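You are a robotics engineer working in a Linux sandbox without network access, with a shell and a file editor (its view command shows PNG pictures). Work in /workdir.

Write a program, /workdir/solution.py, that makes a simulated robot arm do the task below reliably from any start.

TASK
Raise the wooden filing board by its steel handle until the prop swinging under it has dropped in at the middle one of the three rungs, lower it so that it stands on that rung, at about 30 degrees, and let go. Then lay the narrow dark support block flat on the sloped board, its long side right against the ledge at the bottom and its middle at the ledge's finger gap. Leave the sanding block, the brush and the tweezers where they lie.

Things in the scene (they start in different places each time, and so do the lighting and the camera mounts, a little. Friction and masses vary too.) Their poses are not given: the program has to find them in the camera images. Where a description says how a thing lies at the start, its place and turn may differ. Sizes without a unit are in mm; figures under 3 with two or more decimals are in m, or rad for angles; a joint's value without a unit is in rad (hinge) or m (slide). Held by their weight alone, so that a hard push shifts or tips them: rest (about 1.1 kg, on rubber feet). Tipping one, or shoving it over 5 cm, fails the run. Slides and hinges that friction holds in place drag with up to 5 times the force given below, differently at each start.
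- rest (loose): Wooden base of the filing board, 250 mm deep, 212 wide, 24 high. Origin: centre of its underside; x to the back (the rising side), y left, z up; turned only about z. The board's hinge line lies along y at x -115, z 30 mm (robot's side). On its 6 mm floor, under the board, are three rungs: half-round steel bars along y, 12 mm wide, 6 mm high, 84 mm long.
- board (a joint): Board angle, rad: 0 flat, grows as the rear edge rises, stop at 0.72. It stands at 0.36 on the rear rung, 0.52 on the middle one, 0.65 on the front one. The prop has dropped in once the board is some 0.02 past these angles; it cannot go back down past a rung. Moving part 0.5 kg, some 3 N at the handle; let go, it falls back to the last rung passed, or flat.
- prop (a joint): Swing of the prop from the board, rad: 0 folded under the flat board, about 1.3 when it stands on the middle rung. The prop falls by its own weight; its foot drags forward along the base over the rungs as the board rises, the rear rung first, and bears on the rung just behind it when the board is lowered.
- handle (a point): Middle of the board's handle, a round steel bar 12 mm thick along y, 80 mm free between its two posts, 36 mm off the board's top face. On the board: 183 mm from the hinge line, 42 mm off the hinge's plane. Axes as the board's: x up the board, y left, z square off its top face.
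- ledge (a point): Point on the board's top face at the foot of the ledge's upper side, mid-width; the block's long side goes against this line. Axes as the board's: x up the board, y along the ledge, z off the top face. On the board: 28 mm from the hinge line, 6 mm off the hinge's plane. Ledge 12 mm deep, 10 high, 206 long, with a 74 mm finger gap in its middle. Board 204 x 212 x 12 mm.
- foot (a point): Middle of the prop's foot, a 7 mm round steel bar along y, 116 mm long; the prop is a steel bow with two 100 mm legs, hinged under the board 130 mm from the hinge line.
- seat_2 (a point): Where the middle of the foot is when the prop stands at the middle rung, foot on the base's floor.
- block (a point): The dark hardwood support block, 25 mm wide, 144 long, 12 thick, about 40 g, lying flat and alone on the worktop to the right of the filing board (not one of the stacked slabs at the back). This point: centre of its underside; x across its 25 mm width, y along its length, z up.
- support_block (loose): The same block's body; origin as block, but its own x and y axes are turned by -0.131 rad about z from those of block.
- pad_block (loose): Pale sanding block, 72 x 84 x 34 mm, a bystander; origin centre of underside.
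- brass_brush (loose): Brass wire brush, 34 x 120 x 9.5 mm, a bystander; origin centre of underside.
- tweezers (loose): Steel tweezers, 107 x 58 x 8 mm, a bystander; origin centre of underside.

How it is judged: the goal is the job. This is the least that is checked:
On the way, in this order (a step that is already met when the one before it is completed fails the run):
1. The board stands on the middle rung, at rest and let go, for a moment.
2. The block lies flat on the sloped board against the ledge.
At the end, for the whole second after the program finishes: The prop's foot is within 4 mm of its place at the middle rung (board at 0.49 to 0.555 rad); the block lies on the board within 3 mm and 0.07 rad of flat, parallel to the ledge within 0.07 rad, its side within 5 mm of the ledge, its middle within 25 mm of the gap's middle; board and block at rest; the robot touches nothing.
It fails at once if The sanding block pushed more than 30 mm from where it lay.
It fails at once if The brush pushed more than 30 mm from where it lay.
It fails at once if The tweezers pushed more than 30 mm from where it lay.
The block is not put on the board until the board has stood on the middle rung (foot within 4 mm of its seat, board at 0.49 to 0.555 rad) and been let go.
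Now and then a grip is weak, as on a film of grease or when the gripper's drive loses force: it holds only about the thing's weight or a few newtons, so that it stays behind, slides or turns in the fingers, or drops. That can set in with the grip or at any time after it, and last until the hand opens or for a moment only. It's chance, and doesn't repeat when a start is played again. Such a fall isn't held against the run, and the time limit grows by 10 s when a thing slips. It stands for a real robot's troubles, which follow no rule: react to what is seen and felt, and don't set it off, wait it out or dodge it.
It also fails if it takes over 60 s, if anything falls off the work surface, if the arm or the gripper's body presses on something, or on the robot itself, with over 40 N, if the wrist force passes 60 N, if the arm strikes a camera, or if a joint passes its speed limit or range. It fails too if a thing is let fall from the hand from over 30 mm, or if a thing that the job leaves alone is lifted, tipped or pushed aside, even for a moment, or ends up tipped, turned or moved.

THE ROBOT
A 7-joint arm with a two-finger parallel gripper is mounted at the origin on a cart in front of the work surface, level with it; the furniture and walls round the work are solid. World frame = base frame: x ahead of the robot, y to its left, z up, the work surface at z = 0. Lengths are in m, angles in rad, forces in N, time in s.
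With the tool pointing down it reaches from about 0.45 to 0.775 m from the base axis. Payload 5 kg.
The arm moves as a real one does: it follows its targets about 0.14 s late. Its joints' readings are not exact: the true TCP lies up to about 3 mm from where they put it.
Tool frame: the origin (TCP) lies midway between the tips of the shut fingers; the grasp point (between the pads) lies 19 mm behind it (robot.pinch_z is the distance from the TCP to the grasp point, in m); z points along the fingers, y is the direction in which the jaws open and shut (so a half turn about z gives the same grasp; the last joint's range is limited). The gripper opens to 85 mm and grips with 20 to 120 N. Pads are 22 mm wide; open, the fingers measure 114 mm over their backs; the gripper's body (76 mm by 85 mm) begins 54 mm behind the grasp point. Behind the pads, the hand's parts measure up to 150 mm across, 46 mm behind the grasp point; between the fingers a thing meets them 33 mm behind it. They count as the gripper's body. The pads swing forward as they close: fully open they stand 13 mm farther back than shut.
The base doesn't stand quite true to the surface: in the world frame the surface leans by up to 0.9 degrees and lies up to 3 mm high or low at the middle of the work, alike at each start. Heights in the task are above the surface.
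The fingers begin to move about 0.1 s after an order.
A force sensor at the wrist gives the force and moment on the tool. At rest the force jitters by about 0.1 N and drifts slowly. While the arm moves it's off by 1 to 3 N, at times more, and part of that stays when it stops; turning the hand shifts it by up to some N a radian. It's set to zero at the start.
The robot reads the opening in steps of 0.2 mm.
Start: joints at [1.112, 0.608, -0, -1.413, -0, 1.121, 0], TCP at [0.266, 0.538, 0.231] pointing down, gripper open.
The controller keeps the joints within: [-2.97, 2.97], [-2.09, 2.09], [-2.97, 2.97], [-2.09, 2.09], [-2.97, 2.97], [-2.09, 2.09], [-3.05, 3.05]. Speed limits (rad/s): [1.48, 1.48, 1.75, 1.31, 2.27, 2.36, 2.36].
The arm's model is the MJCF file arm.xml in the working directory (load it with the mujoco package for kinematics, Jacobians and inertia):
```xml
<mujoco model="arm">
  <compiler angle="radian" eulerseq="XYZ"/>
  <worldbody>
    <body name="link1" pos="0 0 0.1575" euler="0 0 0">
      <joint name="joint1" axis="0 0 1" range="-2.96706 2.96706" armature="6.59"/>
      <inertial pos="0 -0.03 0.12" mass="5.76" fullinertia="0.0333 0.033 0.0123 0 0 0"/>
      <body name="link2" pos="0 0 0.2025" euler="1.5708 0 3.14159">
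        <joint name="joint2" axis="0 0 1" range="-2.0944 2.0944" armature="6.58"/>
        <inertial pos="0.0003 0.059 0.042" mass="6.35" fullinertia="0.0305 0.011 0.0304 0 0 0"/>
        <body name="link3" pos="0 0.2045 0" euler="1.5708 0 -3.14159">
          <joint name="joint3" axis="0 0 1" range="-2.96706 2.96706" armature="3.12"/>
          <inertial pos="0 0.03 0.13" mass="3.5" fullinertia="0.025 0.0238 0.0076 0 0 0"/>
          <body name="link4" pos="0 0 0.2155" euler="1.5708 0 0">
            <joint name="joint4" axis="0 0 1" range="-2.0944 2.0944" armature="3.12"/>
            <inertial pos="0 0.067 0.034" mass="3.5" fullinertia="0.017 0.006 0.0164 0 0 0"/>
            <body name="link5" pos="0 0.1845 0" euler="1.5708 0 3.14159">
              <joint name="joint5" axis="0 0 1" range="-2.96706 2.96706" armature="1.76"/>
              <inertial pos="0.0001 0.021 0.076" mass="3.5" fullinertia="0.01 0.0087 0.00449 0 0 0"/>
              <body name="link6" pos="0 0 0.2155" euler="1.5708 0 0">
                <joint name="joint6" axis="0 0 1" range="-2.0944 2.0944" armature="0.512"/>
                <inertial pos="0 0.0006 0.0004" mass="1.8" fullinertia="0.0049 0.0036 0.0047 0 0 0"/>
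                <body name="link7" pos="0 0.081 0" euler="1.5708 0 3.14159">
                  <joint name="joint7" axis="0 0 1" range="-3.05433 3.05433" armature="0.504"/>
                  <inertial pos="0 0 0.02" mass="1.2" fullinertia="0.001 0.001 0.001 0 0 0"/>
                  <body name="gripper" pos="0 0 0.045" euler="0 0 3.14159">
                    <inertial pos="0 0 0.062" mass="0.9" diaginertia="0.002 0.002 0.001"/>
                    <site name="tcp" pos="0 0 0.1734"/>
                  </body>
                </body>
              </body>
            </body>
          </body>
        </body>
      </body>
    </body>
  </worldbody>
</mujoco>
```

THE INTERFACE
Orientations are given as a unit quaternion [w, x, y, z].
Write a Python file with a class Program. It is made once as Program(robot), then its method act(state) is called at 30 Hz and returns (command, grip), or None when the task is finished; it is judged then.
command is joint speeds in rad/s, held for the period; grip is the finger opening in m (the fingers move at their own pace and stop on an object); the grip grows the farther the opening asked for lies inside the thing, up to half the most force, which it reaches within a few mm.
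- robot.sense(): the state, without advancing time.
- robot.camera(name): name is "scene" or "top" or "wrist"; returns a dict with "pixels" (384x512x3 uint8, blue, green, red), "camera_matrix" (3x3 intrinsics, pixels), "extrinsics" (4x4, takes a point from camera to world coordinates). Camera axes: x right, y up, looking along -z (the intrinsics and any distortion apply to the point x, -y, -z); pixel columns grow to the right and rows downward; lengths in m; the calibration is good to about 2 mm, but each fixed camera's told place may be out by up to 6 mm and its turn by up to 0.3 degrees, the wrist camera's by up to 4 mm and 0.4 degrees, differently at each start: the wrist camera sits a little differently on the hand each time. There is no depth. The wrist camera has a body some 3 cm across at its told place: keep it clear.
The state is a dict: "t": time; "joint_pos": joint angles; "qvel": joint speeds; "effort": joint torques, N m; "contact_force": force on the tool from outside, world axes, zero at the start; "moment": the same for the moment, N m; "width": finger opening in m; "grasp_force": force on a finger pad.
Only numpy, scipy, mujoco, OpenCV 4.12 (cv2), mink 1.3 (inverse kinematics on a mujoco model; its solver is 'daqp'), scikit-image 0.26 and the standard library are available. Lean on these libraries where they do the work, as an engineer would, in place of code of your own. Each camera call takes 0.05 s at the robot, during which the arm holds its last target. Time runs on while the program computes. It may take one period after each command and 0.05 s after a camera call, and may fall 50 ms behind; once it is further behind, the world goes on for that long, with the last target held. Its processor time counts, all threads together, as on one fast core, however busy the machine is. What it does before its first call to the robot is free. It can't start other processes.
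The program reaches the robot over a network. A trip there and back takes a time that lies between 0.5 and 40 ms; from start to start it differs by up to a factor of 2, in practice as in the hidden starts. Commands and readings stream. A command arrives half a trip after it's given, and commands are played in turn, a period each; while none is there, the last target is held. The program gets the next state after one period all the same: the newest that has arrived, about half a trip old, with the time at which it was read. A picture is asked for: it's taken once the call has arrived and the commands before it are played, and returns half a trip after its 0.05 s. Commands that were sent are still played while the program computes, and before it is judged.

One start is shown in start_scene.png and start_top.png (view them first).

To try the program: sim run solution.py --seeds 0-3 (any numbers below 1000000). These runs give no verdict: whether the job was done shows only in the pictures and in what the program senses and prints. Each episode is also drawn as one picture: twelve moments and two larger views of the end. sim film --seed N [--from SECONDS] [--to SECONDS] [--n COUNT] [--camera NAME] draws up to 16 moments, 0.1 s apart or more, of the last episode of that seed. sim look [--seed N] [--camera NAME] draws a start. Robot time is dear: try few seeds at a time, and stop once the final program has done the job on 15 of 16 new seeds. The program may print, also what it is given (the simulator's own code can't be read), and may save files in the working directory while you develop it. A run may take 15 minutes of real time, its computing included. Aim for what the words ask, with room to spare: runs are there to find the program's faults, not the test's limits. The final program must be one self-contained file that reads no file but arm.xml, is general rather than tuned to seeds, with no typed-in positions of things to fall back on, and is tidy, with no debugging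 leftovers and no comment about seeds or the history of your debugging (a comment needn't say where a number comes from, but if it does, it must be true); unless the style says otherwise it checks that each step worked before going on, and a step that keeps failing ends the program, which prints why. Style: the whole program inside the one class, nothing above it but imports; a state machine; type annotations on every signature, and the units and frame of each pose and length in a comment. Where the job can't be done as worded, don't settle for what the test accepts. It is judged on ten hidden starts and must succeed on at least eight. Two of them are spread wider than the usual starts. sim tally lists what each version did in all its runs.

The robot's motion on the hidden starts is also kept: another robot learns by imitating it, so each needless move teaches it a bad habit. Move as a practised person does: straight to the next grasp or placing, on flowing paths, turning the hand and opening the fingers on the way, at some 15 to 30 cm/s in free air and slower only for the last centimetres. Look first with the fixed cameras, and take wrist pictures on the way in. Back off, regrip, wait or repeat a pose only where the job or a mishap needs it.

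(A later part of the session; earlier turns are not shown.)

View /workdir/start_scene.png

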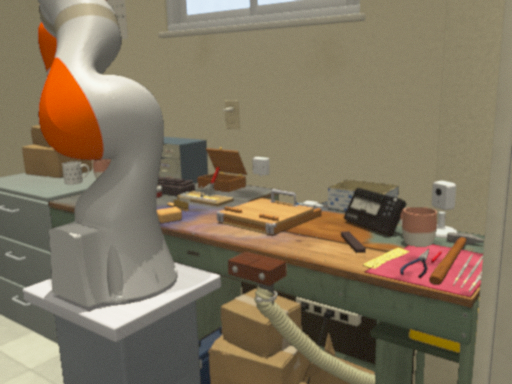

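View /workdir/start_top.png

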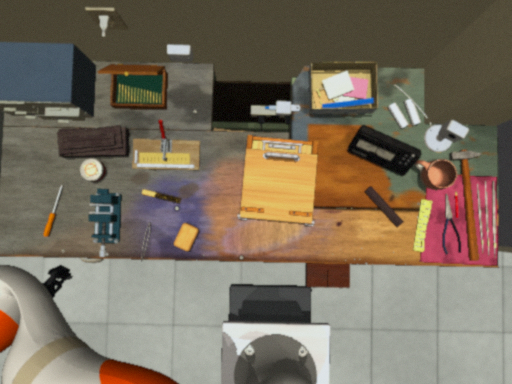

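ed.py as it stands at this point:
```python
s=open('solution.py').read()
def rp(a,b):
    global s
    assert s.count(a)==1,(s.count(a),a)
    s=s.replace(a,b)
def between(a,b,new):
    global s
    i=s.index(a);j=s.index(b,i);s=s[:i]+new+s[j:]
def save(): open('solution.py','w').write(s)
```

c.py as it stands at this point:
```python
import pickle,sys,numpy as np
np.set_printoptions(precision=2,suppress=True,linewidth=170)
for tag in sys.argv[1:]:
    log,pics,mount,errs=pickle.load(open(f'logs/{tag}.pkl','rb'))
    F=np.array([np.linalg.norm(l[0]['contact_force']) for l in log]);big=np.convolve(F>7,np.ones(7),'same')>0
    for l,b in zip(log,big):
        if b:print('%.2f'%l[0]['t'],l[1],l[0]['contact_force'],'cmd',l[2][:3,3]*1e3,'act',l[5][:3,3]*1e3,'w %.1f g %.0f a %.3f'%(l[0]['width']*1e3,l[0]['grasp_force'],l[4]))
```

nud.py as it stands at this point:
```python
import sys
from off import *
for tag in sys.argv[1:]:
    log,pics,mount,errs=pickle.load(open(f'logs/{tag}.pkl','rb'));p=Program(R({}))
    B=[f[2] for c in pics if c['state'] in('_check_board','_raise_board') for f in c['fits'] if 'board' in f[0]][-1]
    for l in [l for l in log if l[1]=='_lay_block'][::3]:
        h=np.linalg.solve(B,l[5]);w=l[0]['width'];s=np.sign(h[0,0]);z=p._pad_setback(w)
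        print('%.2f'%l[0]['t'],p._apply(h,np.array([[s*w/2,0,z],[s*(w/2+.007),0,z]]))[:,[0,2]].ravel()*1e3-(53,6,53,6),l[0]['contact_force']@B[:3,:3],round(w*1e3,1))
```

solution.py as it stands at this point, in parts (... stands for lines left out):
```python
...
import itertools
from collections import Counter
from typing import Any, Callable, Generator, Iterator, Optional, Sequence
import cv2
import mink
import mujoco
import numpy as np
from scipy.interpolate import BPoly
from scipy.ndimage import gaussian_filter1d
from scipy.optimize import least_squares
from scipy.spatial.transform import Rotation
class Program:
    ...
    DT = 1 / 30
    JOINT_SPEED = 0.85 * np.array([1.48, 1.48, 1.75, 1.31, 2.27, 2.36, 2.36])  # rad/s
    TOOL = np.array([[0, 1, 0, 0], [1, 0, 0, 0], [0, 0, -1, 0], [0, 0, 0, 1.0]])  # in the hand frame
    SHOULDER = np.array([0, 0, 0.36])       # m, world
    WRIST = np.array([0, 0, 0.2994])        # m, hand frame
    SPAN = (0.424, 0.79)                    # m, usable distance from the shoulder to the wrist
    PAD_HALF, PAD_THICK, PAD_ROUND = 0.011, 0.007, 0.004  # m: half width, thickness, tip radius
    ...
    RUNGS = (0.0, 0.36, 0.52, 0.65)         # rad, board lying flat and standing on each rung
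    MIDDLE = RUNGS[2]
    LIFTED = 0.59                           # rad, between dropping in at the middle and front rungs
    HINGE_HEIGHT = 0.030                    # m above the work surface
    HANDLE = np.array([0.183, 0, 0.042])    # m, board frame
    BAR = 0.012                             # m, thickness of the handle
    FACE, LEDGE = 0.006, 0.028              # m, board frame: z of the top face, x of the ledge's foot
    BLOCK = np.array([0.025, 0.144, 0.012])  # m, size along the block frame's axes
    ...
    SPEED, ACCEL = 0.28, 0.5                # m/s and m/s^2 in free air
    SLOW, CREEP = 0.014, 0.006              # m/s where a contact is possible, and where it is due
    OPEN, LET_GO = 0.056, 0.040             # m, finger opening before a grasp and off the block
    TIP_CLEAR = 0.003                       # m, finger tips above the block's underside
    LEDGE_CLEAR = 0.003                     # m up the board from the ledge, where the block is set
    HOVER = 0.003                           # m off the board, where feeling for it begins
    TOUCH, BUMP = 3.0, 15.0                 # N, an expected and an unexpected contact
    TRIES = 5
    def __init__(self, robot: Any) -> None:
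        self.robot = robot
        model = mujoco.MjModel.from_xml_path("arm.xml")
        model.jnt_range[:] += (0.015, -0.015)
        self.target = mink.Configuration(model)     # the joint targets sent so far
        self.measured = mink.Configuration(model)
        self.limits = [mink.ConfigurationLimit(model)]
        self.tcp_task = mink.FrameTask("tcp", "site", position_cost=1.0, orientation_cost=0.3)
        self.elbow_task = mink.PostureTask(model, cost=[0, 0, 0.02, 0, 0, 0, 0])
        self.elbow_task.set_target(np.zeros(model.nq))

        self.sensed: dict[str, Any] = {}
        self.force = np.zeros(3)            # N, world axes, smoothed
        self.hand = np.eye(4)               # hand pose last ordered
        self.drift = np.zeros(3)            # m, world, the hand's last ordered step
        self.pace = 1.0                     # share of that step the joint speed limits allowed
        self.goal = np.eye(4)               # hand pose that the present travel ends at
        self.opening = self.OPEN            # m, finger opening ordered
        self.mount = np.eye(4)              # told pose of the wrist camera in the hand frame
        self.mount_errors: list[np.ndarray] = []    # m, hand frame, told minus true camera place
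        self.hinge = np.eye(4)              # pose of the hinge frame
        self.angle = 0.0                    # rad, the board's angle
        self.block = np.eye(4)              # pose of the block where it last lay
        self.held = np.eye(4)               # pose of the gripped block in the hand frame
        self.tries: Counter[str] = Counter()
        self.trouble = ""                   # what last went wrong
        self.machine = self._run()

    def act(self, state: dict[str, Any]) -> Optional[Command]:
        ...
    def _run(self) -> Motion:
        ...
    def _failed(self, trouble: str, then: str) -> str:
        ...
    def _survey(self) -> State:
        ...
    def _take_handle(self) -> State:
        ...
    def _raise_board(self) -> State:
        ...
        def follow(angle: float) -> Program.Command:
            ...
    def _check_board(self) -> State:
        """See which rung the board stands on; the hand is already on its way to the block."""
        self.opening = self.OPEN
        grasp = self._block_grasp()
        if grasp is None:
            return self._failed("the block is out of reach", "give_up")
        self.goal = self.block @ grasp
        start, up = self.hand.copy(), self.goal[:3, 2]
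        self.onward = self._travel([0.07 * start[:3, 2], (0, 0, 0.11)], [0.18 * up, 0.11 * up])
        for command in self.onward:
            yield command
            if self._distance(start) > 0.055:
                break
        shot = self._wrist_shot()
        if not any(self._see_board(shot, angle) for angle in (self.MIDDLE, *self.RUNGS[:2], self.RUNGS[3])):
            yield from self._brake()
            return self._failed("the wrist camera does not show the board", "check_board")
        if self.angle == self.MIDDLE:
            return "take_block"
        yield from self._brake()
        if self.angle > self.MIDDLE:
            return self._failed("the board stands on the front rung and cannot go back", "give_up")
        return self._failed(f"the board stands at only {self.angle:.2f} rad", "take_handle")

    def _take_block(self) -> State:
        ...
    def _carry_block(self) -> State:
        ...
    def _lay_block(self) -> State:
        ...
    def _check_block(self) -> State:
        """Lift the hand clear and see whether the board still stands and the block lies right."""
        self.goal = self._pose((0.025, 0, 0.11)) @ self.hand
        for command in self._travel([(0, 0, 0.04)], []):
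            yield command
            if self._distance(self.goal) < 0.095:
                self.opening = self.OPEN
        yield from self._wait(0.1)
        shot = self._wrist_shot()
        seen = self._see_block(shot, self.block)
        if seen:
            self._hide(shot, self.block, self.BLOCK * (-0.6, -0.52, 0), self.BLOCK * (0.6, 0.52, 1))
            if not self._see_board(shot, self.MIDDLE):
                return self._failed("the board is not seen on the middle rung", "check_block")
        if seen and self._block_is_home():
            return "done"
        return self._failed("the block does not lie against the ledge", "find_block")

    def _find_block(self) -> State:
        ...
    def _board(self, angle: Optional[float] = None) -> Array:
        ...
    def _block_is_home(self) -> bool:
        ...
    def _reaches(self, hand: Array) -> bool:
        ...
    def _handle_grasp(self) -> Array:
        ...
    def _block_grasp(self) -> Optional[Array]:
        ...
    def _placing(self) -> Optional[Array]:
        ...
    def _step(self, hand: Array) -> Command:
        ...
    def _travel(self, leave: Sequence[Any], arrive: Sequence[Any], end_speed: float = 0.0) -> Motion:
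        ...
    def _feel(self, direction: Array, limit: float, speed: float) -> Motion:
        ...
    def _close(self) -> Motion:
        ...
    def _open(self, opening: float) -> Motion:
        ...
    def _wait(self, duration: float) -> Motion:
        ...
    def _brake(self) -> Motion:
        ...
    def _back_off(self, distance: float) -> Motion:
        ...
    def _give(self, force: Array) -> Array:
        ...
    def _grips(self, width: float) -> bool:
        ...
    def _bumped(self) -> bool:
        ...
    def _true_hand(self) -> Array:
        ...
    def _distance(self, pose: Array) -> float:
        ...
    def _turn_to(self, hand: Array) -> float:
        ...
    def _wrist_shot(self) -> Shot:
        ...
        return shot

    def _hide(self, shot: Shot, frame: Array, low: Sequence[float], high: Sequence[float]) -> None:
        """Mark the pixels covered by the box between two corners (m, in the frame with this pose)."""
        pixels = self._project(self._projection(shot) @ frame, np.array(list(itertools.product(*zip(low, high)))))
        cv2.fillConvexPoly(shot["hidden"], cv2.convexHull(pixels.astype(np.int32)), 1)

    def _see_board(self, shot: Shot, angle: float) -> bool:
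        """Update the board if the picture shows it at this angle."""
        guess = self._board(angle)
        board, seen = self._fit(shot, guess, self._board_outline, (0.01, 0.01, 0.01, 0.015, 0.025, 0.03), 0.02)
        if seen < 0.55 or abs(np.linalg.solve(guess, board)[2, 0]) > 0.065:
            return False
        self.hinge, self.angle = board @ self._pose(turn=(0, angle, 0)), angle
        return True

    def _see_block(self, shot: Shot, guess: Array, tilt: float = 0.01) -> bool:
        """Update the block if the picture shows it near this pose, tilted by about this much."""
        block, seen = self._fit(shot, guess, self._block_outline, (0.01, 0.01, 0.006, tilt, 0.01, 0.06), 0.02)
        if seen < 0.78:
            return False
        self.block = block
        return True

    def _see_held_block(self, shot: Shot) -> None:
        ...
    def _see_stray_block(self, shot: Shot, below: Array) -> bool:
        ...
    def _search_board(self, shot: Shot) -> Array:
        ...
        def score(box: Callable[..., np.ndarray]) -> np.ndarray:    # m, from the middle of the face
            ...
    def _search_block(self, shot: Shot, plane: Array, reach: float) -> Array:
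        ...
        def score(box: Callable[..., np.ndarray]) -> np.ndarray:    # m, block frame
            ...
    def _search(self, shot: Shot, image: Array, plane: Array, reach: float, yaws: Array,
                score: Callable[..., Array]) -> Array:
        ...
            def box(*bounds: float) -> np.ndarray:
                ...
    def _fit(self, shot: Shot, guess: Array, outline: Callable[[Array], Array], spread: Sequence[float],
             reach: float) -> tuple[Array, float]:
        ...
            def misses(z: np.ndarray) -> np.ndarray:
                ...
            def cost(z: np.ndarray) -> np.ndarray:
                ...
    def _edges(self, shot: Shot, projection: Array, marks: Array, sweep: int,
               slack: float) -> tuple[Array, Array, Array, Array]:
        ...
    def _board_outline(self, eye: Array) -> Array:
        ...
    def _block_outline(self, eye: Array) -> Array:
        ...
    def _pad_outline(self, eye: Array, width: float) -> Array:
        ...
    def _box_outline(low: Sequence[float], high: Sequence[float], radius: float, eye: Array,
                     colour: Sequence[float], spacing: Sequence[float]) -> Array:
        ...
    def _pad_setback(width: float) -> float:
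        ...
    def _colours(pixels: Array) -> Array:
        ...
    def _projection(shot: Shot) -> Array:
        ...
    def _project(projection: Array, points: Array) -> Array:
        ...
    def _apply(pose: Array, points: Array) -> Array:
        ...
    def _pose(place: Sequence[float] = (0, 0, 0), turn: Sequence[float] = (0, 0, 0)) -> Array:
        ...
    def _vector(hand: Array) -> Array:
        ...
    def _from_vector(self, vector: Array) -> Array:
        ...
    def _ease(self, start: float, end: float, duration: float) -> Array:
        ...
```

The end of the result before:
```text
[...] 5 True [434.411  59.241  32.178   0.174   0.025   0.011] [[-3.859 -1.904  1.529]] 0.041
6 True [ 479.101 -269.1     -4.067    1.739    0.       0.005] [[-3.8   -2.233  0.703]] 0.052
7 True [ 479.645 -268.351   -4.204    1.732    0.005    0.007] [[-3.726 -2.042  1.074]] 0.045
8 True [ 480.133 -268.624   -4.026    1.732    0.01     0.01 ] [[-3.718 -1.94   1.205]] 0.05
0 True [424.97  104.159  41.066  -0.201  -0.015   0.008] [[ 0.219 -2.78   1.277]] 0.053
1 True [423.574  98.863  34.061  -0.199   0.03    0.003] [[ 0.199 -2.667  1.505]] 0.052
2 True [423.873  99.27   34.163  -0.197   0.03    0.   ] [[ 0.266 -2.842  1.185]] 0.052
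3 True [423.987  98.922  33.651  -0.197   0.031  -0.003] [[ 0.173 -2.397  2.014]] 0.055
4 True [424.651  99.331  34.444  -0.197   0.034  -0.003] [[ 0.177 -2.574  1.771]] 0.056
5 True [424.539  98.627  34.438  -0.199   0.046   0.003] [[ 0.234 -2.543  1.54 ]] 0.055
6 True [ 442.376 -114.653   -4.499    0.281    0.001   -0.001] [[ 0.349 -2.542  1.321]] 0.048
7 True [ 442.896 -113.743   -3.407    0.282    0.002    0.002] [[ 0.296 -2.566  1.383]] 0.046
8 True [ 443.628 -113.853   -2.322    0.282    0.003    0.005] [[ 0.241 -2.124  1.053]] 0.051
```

```bash
cd /workdir; python3 - <<'E'
from ed import *
between("    def _see_board(","    def _see_block(",'''    def _see_board(self, shot: Shot, *angles: float) -> bool:
        """Update the board if the picture shows it at one of these angles."""
        best, found = 0.55, None
        for angle in angles:
            guess = self._board(angle)
            board, seen = self._fit(shot, guess, self._board_outline, (0.01, 0.01, 0.01, 0.015, 0.025, 0.03), 0.02)
            if seen > best and abs(np.linalg.solve(guess, board)[2, 0]) < 0.065:
                best, found = seen, (board @ self._pose(turn=(0, angle, 0)), angle)
            if best > 0.7:
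                break
        if found is not None:
            self.hinge, self.angle = found
        return found is not None

''')
rp("""        shot = self._wrist_shot()
        if not any(self._see_board(shot, angle) for angle in (self.MIDDLE, *self.RUNGS[:2], self.RUNGS[3])):
""","""        likeliest = sorted(self.RUNGS, key=lambda angle: abs(angle - self.angle))
        if not self._see_board(self._wrist_shot(), *likeliest):
""")
rp("        self.tries: Counter","        self.onward: Program.Motion = iter(())      # the travel to the block, begun by an earlier state\n        self.tries: Counter")
save()
E
cat >> dbg.py <<'E'
E
python3 - <<'E'
s=open('/workdir/dbg.py').read()
s=s.replace("            tag=","""            pk={}
            for l in s.log: pk[l[1]]=max(pk.get(l[1],0),round(float(np.linalg.norm(l[0]['contact_force']))))
            print('peaks',pk,'minq',[(n[1:6],round(min([f[3] for c in s.pics for f in c['fits'] if f[0]==n]),2)) for n in('_board_outline','_block_outline')])
            tag=""")
open('/workdir/dbg.py','w').write(s)
E
cat solution.py dbg.py > t.py; sim run t.py --seeds 2-5
```

```text
seed 2: stopped at 9.67 s: the force at the wrist passed 60 N (9.67 s)
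  peaks (forces smoothed over 0.04 s; joint_speed as a share of its limit): {'wrist_N': 65.98, 'joint_speed': 0.65}
seed 3: ran (18.58 s)
  peaks (forces smoothed over 0.04 s; joint_speed as a share of its limit): {'wrist_N': 32.22, 'joint_speed': 0.7}
  printed:
    10.6 s: the block met something on the way
    15.8 s: the board is not seen on the middle rung
    Done: the board stands on the middle rung and the block lies against the ledge.
    block on board [38.49, 0.571, 1.974, 0.005, -0.008, -0.01] {'survey': 1, 'take_handle': 1, 'raise_board': 1, 'check_board': 1, 'take_block': 1, 'carry_block': 2, 'lay_block': 1, 'check_block': 2}
    peaks {'_take_handle': 6, '_raise_board': 15, '_check_board': 3, '_take_block': 38, '_carry_block': 25, '_lay_block': 15, '_check_block': 4, '_wait': 1, 'end': 0} minq [('board', 0.52), ('block', 0.98)]
    log 454_028
seed 4: ran (17.78 s, 0.08 s of it while the program computed)
  peaks (forces smoothed over 0.04 s; joint_speed as a share of its limit): {'wrist_N': 17.59, 'joint_speed': 0.65}
  printed:
    15.4 s: the block does not lie against the ledge
    16.1 s: the block lies where the hand cannot grip it
    Giving up: the block lies where the hand cannot grip it.
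    block on board [35.489, 0.345, -3.001, 0.004, 0.001, -0.014] {'survey': 1, 'take_handle': 1, 'raise_board': 1, 'check_board': 1, 'take_block': 1, 'carry_block': 1, 'lay_block': 1, 'check_block': 1, 'find_block': 1}
    peaks {'_take_handle': 6, '_raise_board': 20, '_check_board': 4, '_take_block': 23, '_carry_block': 14, '_lay_block': 13, '_check_block': 6, '_find_block': 1, '_wait': 1, 'end': 0} minq [('board', 0.38), ('block', 0.93)]
    log 431_062
seed 5: ran (18.61 s)
  peaks (forces smoothed over 0.04 s; joint_speed as a share of its limit): {'wrist_N': 42.23, 'joint_speed': 0.7}
  printed:
    11.3 s: the block met something on the way
    Done: the board stands on the middle rung and the block lies against the ledge.
    block on board [38.926, 0.432, 3.372, -0.007, -0.011, 0.013] {'survey': 1, 'take_handle': 1, 'raise_board': 1, 'check_board': 1, 'take_block': 1, 'carry_block': 2, 'lay_block': 1, 'check_block': 1}
    peaks {'_take_handle': 7, '_raise_board': 18, '_check_board': 3, '_take_block': 43, '_carry_block': 26, '_lay_block': 15, '_check_block': 6, '_wait': 3, 'end': 2} minq [('board', 0.14), ('block', 0.98)]
    log 457_021
seed 2 drawn, picture: /workdir/pics/film_24_2.png
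seed 3 drawn, picture: /workdir/pics/film_24_3.png
seed 4 drawn, picture: /workdir/pics/film_24_4.png
seed 5 drawn, picture: /workdir/pics/film_24_5.png
4 run
```

```bash
cd /workdir; python3 c.py 454_028 457_021 431_062 | grep -E "take_block|carry"; python3 rep.py 454_028;python3 rep.py 457_021; python3 nud.py 457_021; python3 rep.py 431_062;  python3 nud.py 431_062
```

View /workdir/pics/r.png

```text
9.79 _take_block [-0.38  0.19 -0.31] cmd [ 400.08 -212.24   -0.87] act [ 400.05 -212.24   -0.7 ] w 40.2 g 0 a 0.520
9.82 _take_block [-0.29  0.02 -0.26] cmd [ 400.08 -212.24   -0.87] act [ 400.06 -212.24   -0.77] w 35.3 g 0 a 0.520
9.86 _take_block [-0.4  -0.   -0.26] cmd [ 400.08 -212.24   -0.87] act [ 400.07 -212.24   -0.81] w 30.2 g 0 a 0.520
9.89 _take_block [-20.39  -2.76  27.11] cmd [ 399.99 -212.24   -0.74] act [ 399.83 -212.19   -0.83] w 25.3 g 13 a 0.520
9.93 _take_block [-14.05   0.31  35.41] cmd [ 399.89 -212.24   -0.49] act [ 399.16 -212.21   -0.7 ] w 23.5 g 64 a 0.520
9.96 _take_block [-14.12   0.1   28.86] cmd [ 399.78 -212.24   -0.24] act [ 399.16 -212.23   -0.67] w 23.5 g 63 a 0.520
9.99 _take_block [-13.53  -0.2   26.44] cmd [ 399.68 -212.24    0.  ] act [ 399.15 -212.24   -0.65] w 23.5 g 63 a 0.520
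10.03 _carry_block [-12.66  -0.37  21.45] cmd [ 399.68 -212.24    0.85] act [ 399.1  -212.24   -0.61] w 23.5 g 62 a 0.520
10.06 _carry_block [-11.49  -0.66  15.17] cmd [ 399.05 -212.25   -0.16] act [ 399.05 -212.25   -0.53] w 23.3 g 60 a 0.520
10.09 _carry_block [ 1.59 -0.15  2.95] cmd [ 399.05 -212.25    0.76] act [ 399.23 -212.28   -0.4 ] w 23.3 g 59 a 0.520
10.12 _carry_block [-0.06  0.51 -0.3 ] cmd [ 399.05 -212.25    2.24] act [ 399.63 -212.3    -0.15] w 23.3 g 57 a 0.520
10.16 _carry_block [-0.06  0.06 -0.52] cmd [ 399.05 -212.25    4.27] act [ 399.64 -212.28    0.01] w 24.2 g 30 a 0.520
10.46 _take_block [ 1.53 -0.86 -0.36] cmd [ 403.31 -296.87   -2.26] act [ 403.26 -296.84   -1.92] w 45.4 g 0 a 0.520
10.49 _take_block [ 1.56 -0.86 -0.16] cmd [ 403.31 -296.87   -2.26] act [ 403.28 -296.85   -2.05] w 40.2 g 0 a 0.520
10.53 _take_block [ 1.51 -0.81  0.69] cmd [ 403.31 -296.87   -2.26] act [ 403.29 -296.86   -2.13] w 35.3 g 0 a 0.520
10.56 _take_block [10.51 18.76 32.89] cmd [ 403.33 -296.78   -2.08] act [ 403.6  -296.69   -2.03] w 30.4 g 16 a 0.520
10.59 _take_block [-2.55 -4.42 34.  ] cmd [ 403.33 -296.77   -1.81] act [ 404.44 -295.91   -1.79] w 25.5 g 18 a 0.520
10.62 _take_block [ 6.64 14.85 39.68] cmd [ 403.33 -296.69   -1.48] act [ 404.35 -296.24   -1.56] w 23.5 g 68 a 0.520
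10.66 _take_block [ 6.33 13.31 33.41] cmd [ 403.34 -296.58   -1.16] act [ 404.33 -296.24   -1.52] w 23.5 g 66 a 0.520
10.69 _take_block [ 6.57 12.71 28.86] cmd [ 403.36 -296.47   -0.87] act [ 404.3  -296.21   -1.48] w 23.5 g 65 a 0.520
10.72 _carry_block [ 7.77 11.4  22.26] cmd [ 403.36 -296.47   -0.02] act [ 404.28 -296.19   -1.4 ] w 23.5 g 62 a 0.520
10.76 _carry_block [ 9.05  9.78 13.59] cmd [ 404.26 -296.18   -0.92] act [ 404.26 -296.18   -1.29] w 23.3 g 59 a 0.520
10.79 _carry_block [5.47 1.63 3.27] cmd [ 404.26 -296.18    0.  ] act [ 404.18 -296.21   -1.17] w 23.3 g 59 a 0.520
10.82 _carry_block [ 1.28 -1.09 -0.61] cmd [ 404.26 -296.18    1.48] act [ 403.8  -296.38   -1.  ] w 23.3 g 59 a 0.520
10.86 _carry_block [ 1.28 -1.13 -0.55] cmd [ 404.26 -296.18    3.51] act [ 403.65 -296.44   -0.87] w 23.3 g 59 a 0.520
9.82 _take_block [ 0.02  0.5  -0.1 ] cmd [ 452.75 -173.15   -0.04] act [ 452.72 -173.14    0.08] w 36.6 g 0 a 0.520
9.86 _take_block [-0.    0.62  0.01] cmd [ 452.75 -173.15   -0.04] act [ 452.73 -173.14    0.03] w 31.5 g 0 a 0.520
9.89 _take_block [-0.18  0.62 -0.  ] cmd [ 452.75 -173.15   -0.04] act [ 452.74 -173.14    0.  ] w 26.5 g 0 a 0.520
9.93 _take_block [-1.06  0.77 22.71] cmd [ 452.75 -173.15    0.06] act [ 452.79 -173.16    0.13] w 23.3 g 58 a 0.520
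9.96 _take_block [-2.32  1.56 15.02] cmd [ 452.75 -173.15    0.18] act [ 452.85 -173.19    0.22] w 23.3 g 58 a 0.520
9.99 _take_block [-2.5   1.72 15.51] cmd [ 452.75 -173.15    0.3 ] act [ 452.86 -173.19    0.21] w 23.3 g 58 a 0.520
10.03 _carry_block [-2.32  1.59 14.17] cmd [ 452.75 -173.15    1.15] act [ 452.85 -173.19    0.22] w 23.3 g 58 a 0.520
10.06 _carry_block [-1.9   1.51 11.34] cmd [ 452.76 -173.13    2.29] act [ 452.83 -173.18    0.24] w 23.3 g 58 a 0.520
10.09 _carry_block [-1.38  1.15  7.63] cmd [ 452.76 -173.08    4.01] act [ 452.82 -173.18    0.27] w 23.3 g 58 a 0.520
10.12 _carry_block [ 0.13  0.88 -0.7 ] cmd [ 452.77 -172.96    6.32] act [ 452.81 -173.17    0.37] w 23.3 g 59 a 0.520
10.16 _carry_block [-0.24  0.79 -1.13] cmd [ 452.78 -172.75    9.16] act [ 452.75 -173.14    0.66] w 23.3 g 59 a 0.520
10.19 _carry_block [-0.18  1.17 -1.07] cmd [ 452.8  -172.37   12.56] act [ 452.7  -173.12    1.29] w 23.3 g 59 a 0.520
mount [[-1.0, -0.0, 2.3], [-1.0, 0.2, 2.5], [-0.9, 0.0, 2.4], [-0.9, -0.1, 2.2], [-0.8, -0.3, 1.8]]
 0.00               _board_outline  0.87 [454.903 -28.539  30.08    0.037   0.      0.   ] d [ 0.903 -0.539  0.08   0.037  0.     0.   ]
 0.00               _block_outline  0.98 [ 402.208 -219.35    -0.048    0.014    0.       0.   ] d [-2.695 -4.811 -0.048  0.014  0.     0.   ]
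 2.56 _take_handle  _board_outline  0.71 [450.714 -21.012  32.819   0.026   0.023  -0.002] d [-3.911  7.675  2.738 -0.011  0.023 -0.002]
 3.09 _take_handle  _board_outline  0.84 [451.83  -22.263  32.172   0.026   0.027   0.004] d [ 1.097 -1.278 -0.624  0.     0.004  0.006]
 7.76 _check_board  _board_outline  0.89 [452.467 -21.054  30.718   0.027   0.018   0.011] d [-0.101  1.187 -1.602 -0.003 -0.009  0.006]
 8.62 _take_block   _block_outline  1.00 [ 398.993 -213.044   -7.837    0.01     0.       0.   ] d [-3.129  6.348 -7.789 -0.004  0.     0.   ]
 9.03 _take_block   _block_outline  1.00 [ 400.092 -212.253   -3.87     0.009   -0.004   -0.003] d [ 1.106  0.781  3.966 -0.001 -0.004 -0.003]
11.96 _carry_block  _block_outline  1.00 [479.361 -35.083 112.848   0.022  -0.187   0.017] d [ 0.428 -0.207 -0.136 -0.002 -0.     0.007]
15.79 _check_block  _block_outline  0.99 [486.502 -20.645  45.294   0.021  -0.502   0.011] d [-3.65  -0.332 -9.603  0.001  0.    -0.001]
15.79 _check_block  _board_outline  0.52 [452.672 -22.115  30.321   0.029   0.022   0.016] d [-0.031 -1.07  -0.423 -0.     0.004  0.006]
16.99 _check_block  _block_outline  1.00 [484.525 -20.812  50.039   0.024  -0.504   0.003] d [ 0.547 -0.069  5.113  0.003 -0.002 -0.006]
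16.99 _check_block  _board_outline  0.94 [451.639 -21.975  29.969   0.027   0.024   0.014] d [-1.103 -0.907 -0.238 -0.001  0.006  0.003]
mount [[-0.2, 2.6, -0.1], [-0.2, 2.4, -0.5], [-0.2, 2.3, -0.6], [-0.1, 2.5, -0.5], [-0.1, 2.4, -0.6]]
 0.00               _board_outline  0.87 [457.851  21.648  29.924  -0.084   0.      0.   ] d [-1.315 -4.347 -0.076 -0.014  0.     0.   ]
 0.00               _block_outline  0.98 [ 404.15  -296.334   -0.053    0.862    0.       0.   ] d [-2.798 -0.604 -0.053  0.052  0.     0.   ]
 2.49 _take_handle  _board_outline  0.14 [454.066  21.34   29.46   -0.092   0.016  -0.002] d [-3.746 -0.626 -0.465 -0.008  0.016 -0.002]
 2.99 _take_handle  _board_outline  0.86 [455.817  22.724  31.095  -0.095   0.026   0.001] d [-2.119  0.901  1.171 -0.01   0.026  0.001]
 7.69 _check_board  _board_outline  0.86 [456.937  23.491  30.032  -0.095   0.018   0.005] d [ 0.413  0.868 -1.432 -0.002 -0.007  0.003]
 9.26 _take_block   _block_outline  1.00 [ 401.707 -297.336   -5.603    0.867    0.002    0.008] d [-2.35   1.203 -5.55   0.005  0.002  0.008]
 9.72 _take_block   _block_outline  1.00 [ 403.234 -296.858   -5.257    0.862    0.013    0.023] d [ 1.352 -0.853  0.355 -0.005  0.011  0.015]
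13.12 _carry_block  _block_outline  1.00 [482.7    -2.982 112.357  -0.03   -0.204   0.006] d [-0.841 -0.229 -0.227 -0.004  0.     0.001]
17.02 _check_block  _block_outline  1.00 [488.577  21.005  50.991  -0.107  -0.507   0.024] d [-2.599  0.619 -2.89  -0.008 -0.005  0.014]
17.02 _check_block  _board_outline  0.89 [456.077  23.802  29.48   -0.095   0.023   0.006] d [-1.043  0.226 -0.059 -0.001  0.005  0.   ]
13.66 [ 6.18  11.309 12.907  9.373] [ 0.254 -2.278 -1.222] 23.3
13.76 [ 4.701  8.47  11.428  6.533] [ 0.716 -2.331 -1.046] 23.3
13.86 [ 4.347  7.323 11.074  5.388] [ 0.496 -2.006 -0.777] 23.3
13.96 [ 4.283  6.597 11.011  4.663] [ 0.806 -1.862 -0.624] 23.3
14.06 [ 4.27   5.969 10.997  4.035] [ 0.461 -2.049 -0.829] 23.3
14.16 [ 4.265  5.363 10.992  3.428] [ 0.417 -2.017 -0.223] 23.3
14.26 [ 4.263  4.761 10.99   2.827] [ 0.598 -1.906 -0.808] 23.3
14.36 [ 4.264  4.16  10.992  2.226] [ 0.75  -2.012 -0.59 ] 23.3
14.46 [ 4.263  3.561 10.991  1.627] [ 0.636 -1.966 -0.655] 23.3
14.56 [ 4.262  2.965 10.989  1.03 ] [ 0.892 -2.088  2.078] 23.3
14.66 [ 4.265  2.482 10.992  0.547] [ 1.674 -2.048 14.309] 23.3
14.76 [ 4.79   3.117 11.518  1.183] [ 0.952 -1.796 -0.419] 24.6
14.86 [ 5.043  3.573 11.77   1.639] [ 1.233 -2.286 -0.633] 27.6
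14.96 [ 4.785  3.928 11.513  1.994] [ 1.314 -1.796 -0.146] 31.9
15.06 [ 4.225  4.364 10.952  2.43 ] [ 0.529 -1.207 -0.229] 36.6
15.16 [ 3.436  4.773 10.163  2.839] [ 0.396 -1.915 -0.131] 39.6
15.26 [2.524 4.954 9.252 3.02 ] [ 0.109 -1.95   0.046] 40.0
15.36 [1.851 4.954 8.578 3.018] [ 0.666 -2.019 -0.495] 40.0
15.46 [1.409 4.843 8.134 2.902] [ 0.751 -1.872 -0.271] 40.0
15.56 [1.011 4.706 7.735 2.759] [ 0.41  -1.848 -0.351] 40.0
15.66 [0.627 4.561 7.349 2.609] [ 0.791 -2.136 -0.554] 40.0
15.76 [0.325 4.411 7.046 2.455] [ 1.831 -2.237  1.025] 40.0
15.86 [0.182 4.276 6.902 2.317] [ 3.99  -2.893  2.665] 40.0
mount [[-0.9, -0.0, -3.0], [-0.9, 0.1, -2.9], [-0.9, -0.0, -3.0], [-0.9, 0.1, -2.7], [-0.9, 0.2, -2.7]]
 0.00               _board_outline  0.87 [431.579  62.438  29.892  -0.169   0.     -0.   ] d [-1.486  2.325 -0.108 -0.029  0.    -0.   ]
 0.00               _block_outline  0.98 [ 449.175 -170.753   -0.049    2.12     0.      -0.   ] d [-1.508 -2.856 -0.049 -0.04   0.    -0.   ]
 2.38 _take_handle  _board_outline  0.82 [431.952  59.077  30.234  -0.162   0.013  -0.006] d [ 0.934 -3.251  0.341  0.007  0.013 -0.006]
 2.92 _take_handle  _board_outline  0.62 [433.764  60.851  33.307  -0.17    0.034   0.   ] d [ 1.46   2.025  3.105 -0.007  0.021  0.006]
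 7.67 _check_board  _board_outline  0.59 [434.904  61.342  32.012  -0.17    0.023  -0.   ] d [ 0.316  0.676 -1.631  0.    -0.011 -0.001]
 7.67 _check_board  _board_outline  0.49 [434.823  61.32   31.97   -0.17    0.025   0.   ] d [ 0.486  0.641 -1.575 -0.001 -0.17  -0.   ]
 7.67 _check_board  _board_outline  0.59 [435.001  61.343  32.064  -0.169   0.021  -0.001] d [ 0.21   0.694 -1.67   0.001  0.117 -0.   ]
 7.67 _check_board  _board_outline  0.38 [434.576  61.232  31.714  -0.171   0.029  -0.   ] d [ 0.79   0.512 -1.566 -0.001 -0.525 -0.   ]
 8.59 _take_block   _block_outline  1.00 [ 451.57  -173.777   -3.877    2.117    0.005    0.006] d [-3.829 -0.466 -3.828 -0.002  0.005  0.006]
 9.01 _take_block   _block_outline  1.00 [ 452.746 -173.19    -3.041    2.117    0.01     0.009] d [-0.114 -1.304  0.843 -0.001  0.005  0.003]
11.59 _carry_block  _block_outline  1.00 [466.628  38.155 113.228   2.906   0.146   0.011] d [-0.252 -0.381 -0.467  0.001  0.     0.01 ]
15.38 _check_block  _block_outline  1.00 [468.444  54.773  45.017  -0.171  -0.497   0.001] d [ -4.265  -0.82  -10.854  -0.001   0.      0.   ]
15.38 _check_block  _board_outline  0.97 [435.196  60.137  31.267  -0.166   0.021   0.011] d [ 0.077 -1.138 -0.89  -0.003 -0.002  0.012]
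16.09 _find_block   _block_outline  0.93 [467.375  54.924  45.616  -0.168  -0.498  -0.003] d [-0.663 -0.033  1.04   0.002 -0.001 -0.002]
12.11 [ 6.173 12.173 12.785  9.876] [-0.168 -0.481 -1.444] 23.3
12.21 [ 4.25   8.816 10.862  6.518] [-0.636 -0.177 -0.848] 23.3
12.31 [ 3.694  7.422 10.307  5.125] [-0.368 -0.323 -0.713] 23.3
12.41 [ 3.594  6.635 10.206  4.339] [ 0.053 -0.275 -0.55 ] 23.3
12.51 [ 3.575  5.993 10.188  3.697] [ 0.185 -0.367 -0.559] 23.3
12.61 [ 3.574  5.382 10.187  3.086] [-0.05   0.154 -0.74 ] 23.3
12.71 [ 3.576  4.779 10.189  2.484] [-0.084 -0.015 -0.634] 23.3
12.81 [ 3.579  4.179 10.192  1.884] [ 0.244 -0.24  -0.524] 23.3
12.91 [ 3.582  3.578 10.195  1.282] [ 0.004 -0.325 -0.557] 23.3
13.01 [ 3.587  2.98  10.2    0.684] [ 0.269 -0.129 -0.323] 23.3
13.11 [ 3.588  2.381 10.201  0.085] [-0.083 -0.026  0.681] 23.3
13.21 [ 3.585  1.869 10.198 -0.428] [ 1.427 -0.242 12.594] 23.3
13.31 [ 3.708  2.505 10.321  0.209] [0.179 0.204 0.039] 23.8
13.41 [ 4.429  2.897 11.041  0.602] [ 0.28   0.243 -0.163] 27.2
13.51 [ 4.394  3.236 11.007  0.941] [ 0.24  -0.077  0.062] 31.2
13.61 [ 4.258  3.63  10.871  1.335] [-0.254  0.298 -0.649] 36.2
13.71 [ 3.755  4.049 10.368  1.753] [-0.308  0.043 -0.033] 39.4
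13.81 [2.991 4.267 9.604 1.972] [ 0.158 -0.362 -0.361] 40.0
13.91 [2.26  4.33  8.873 2.034] [ 0.087 -0.078 -0.446] 40.0
14.01 [1.634 4.339 8.247 2.043] [ 0.291  0.054 -0.025] 40.0
14.11 [1.097 4.293 7.709 1.995] [ 0.825  0.047 -0.413] 40.0
14.21 [0.866 4.175 7.478 1.876] [ 3.33  -1.426  2.225] 40.0
```

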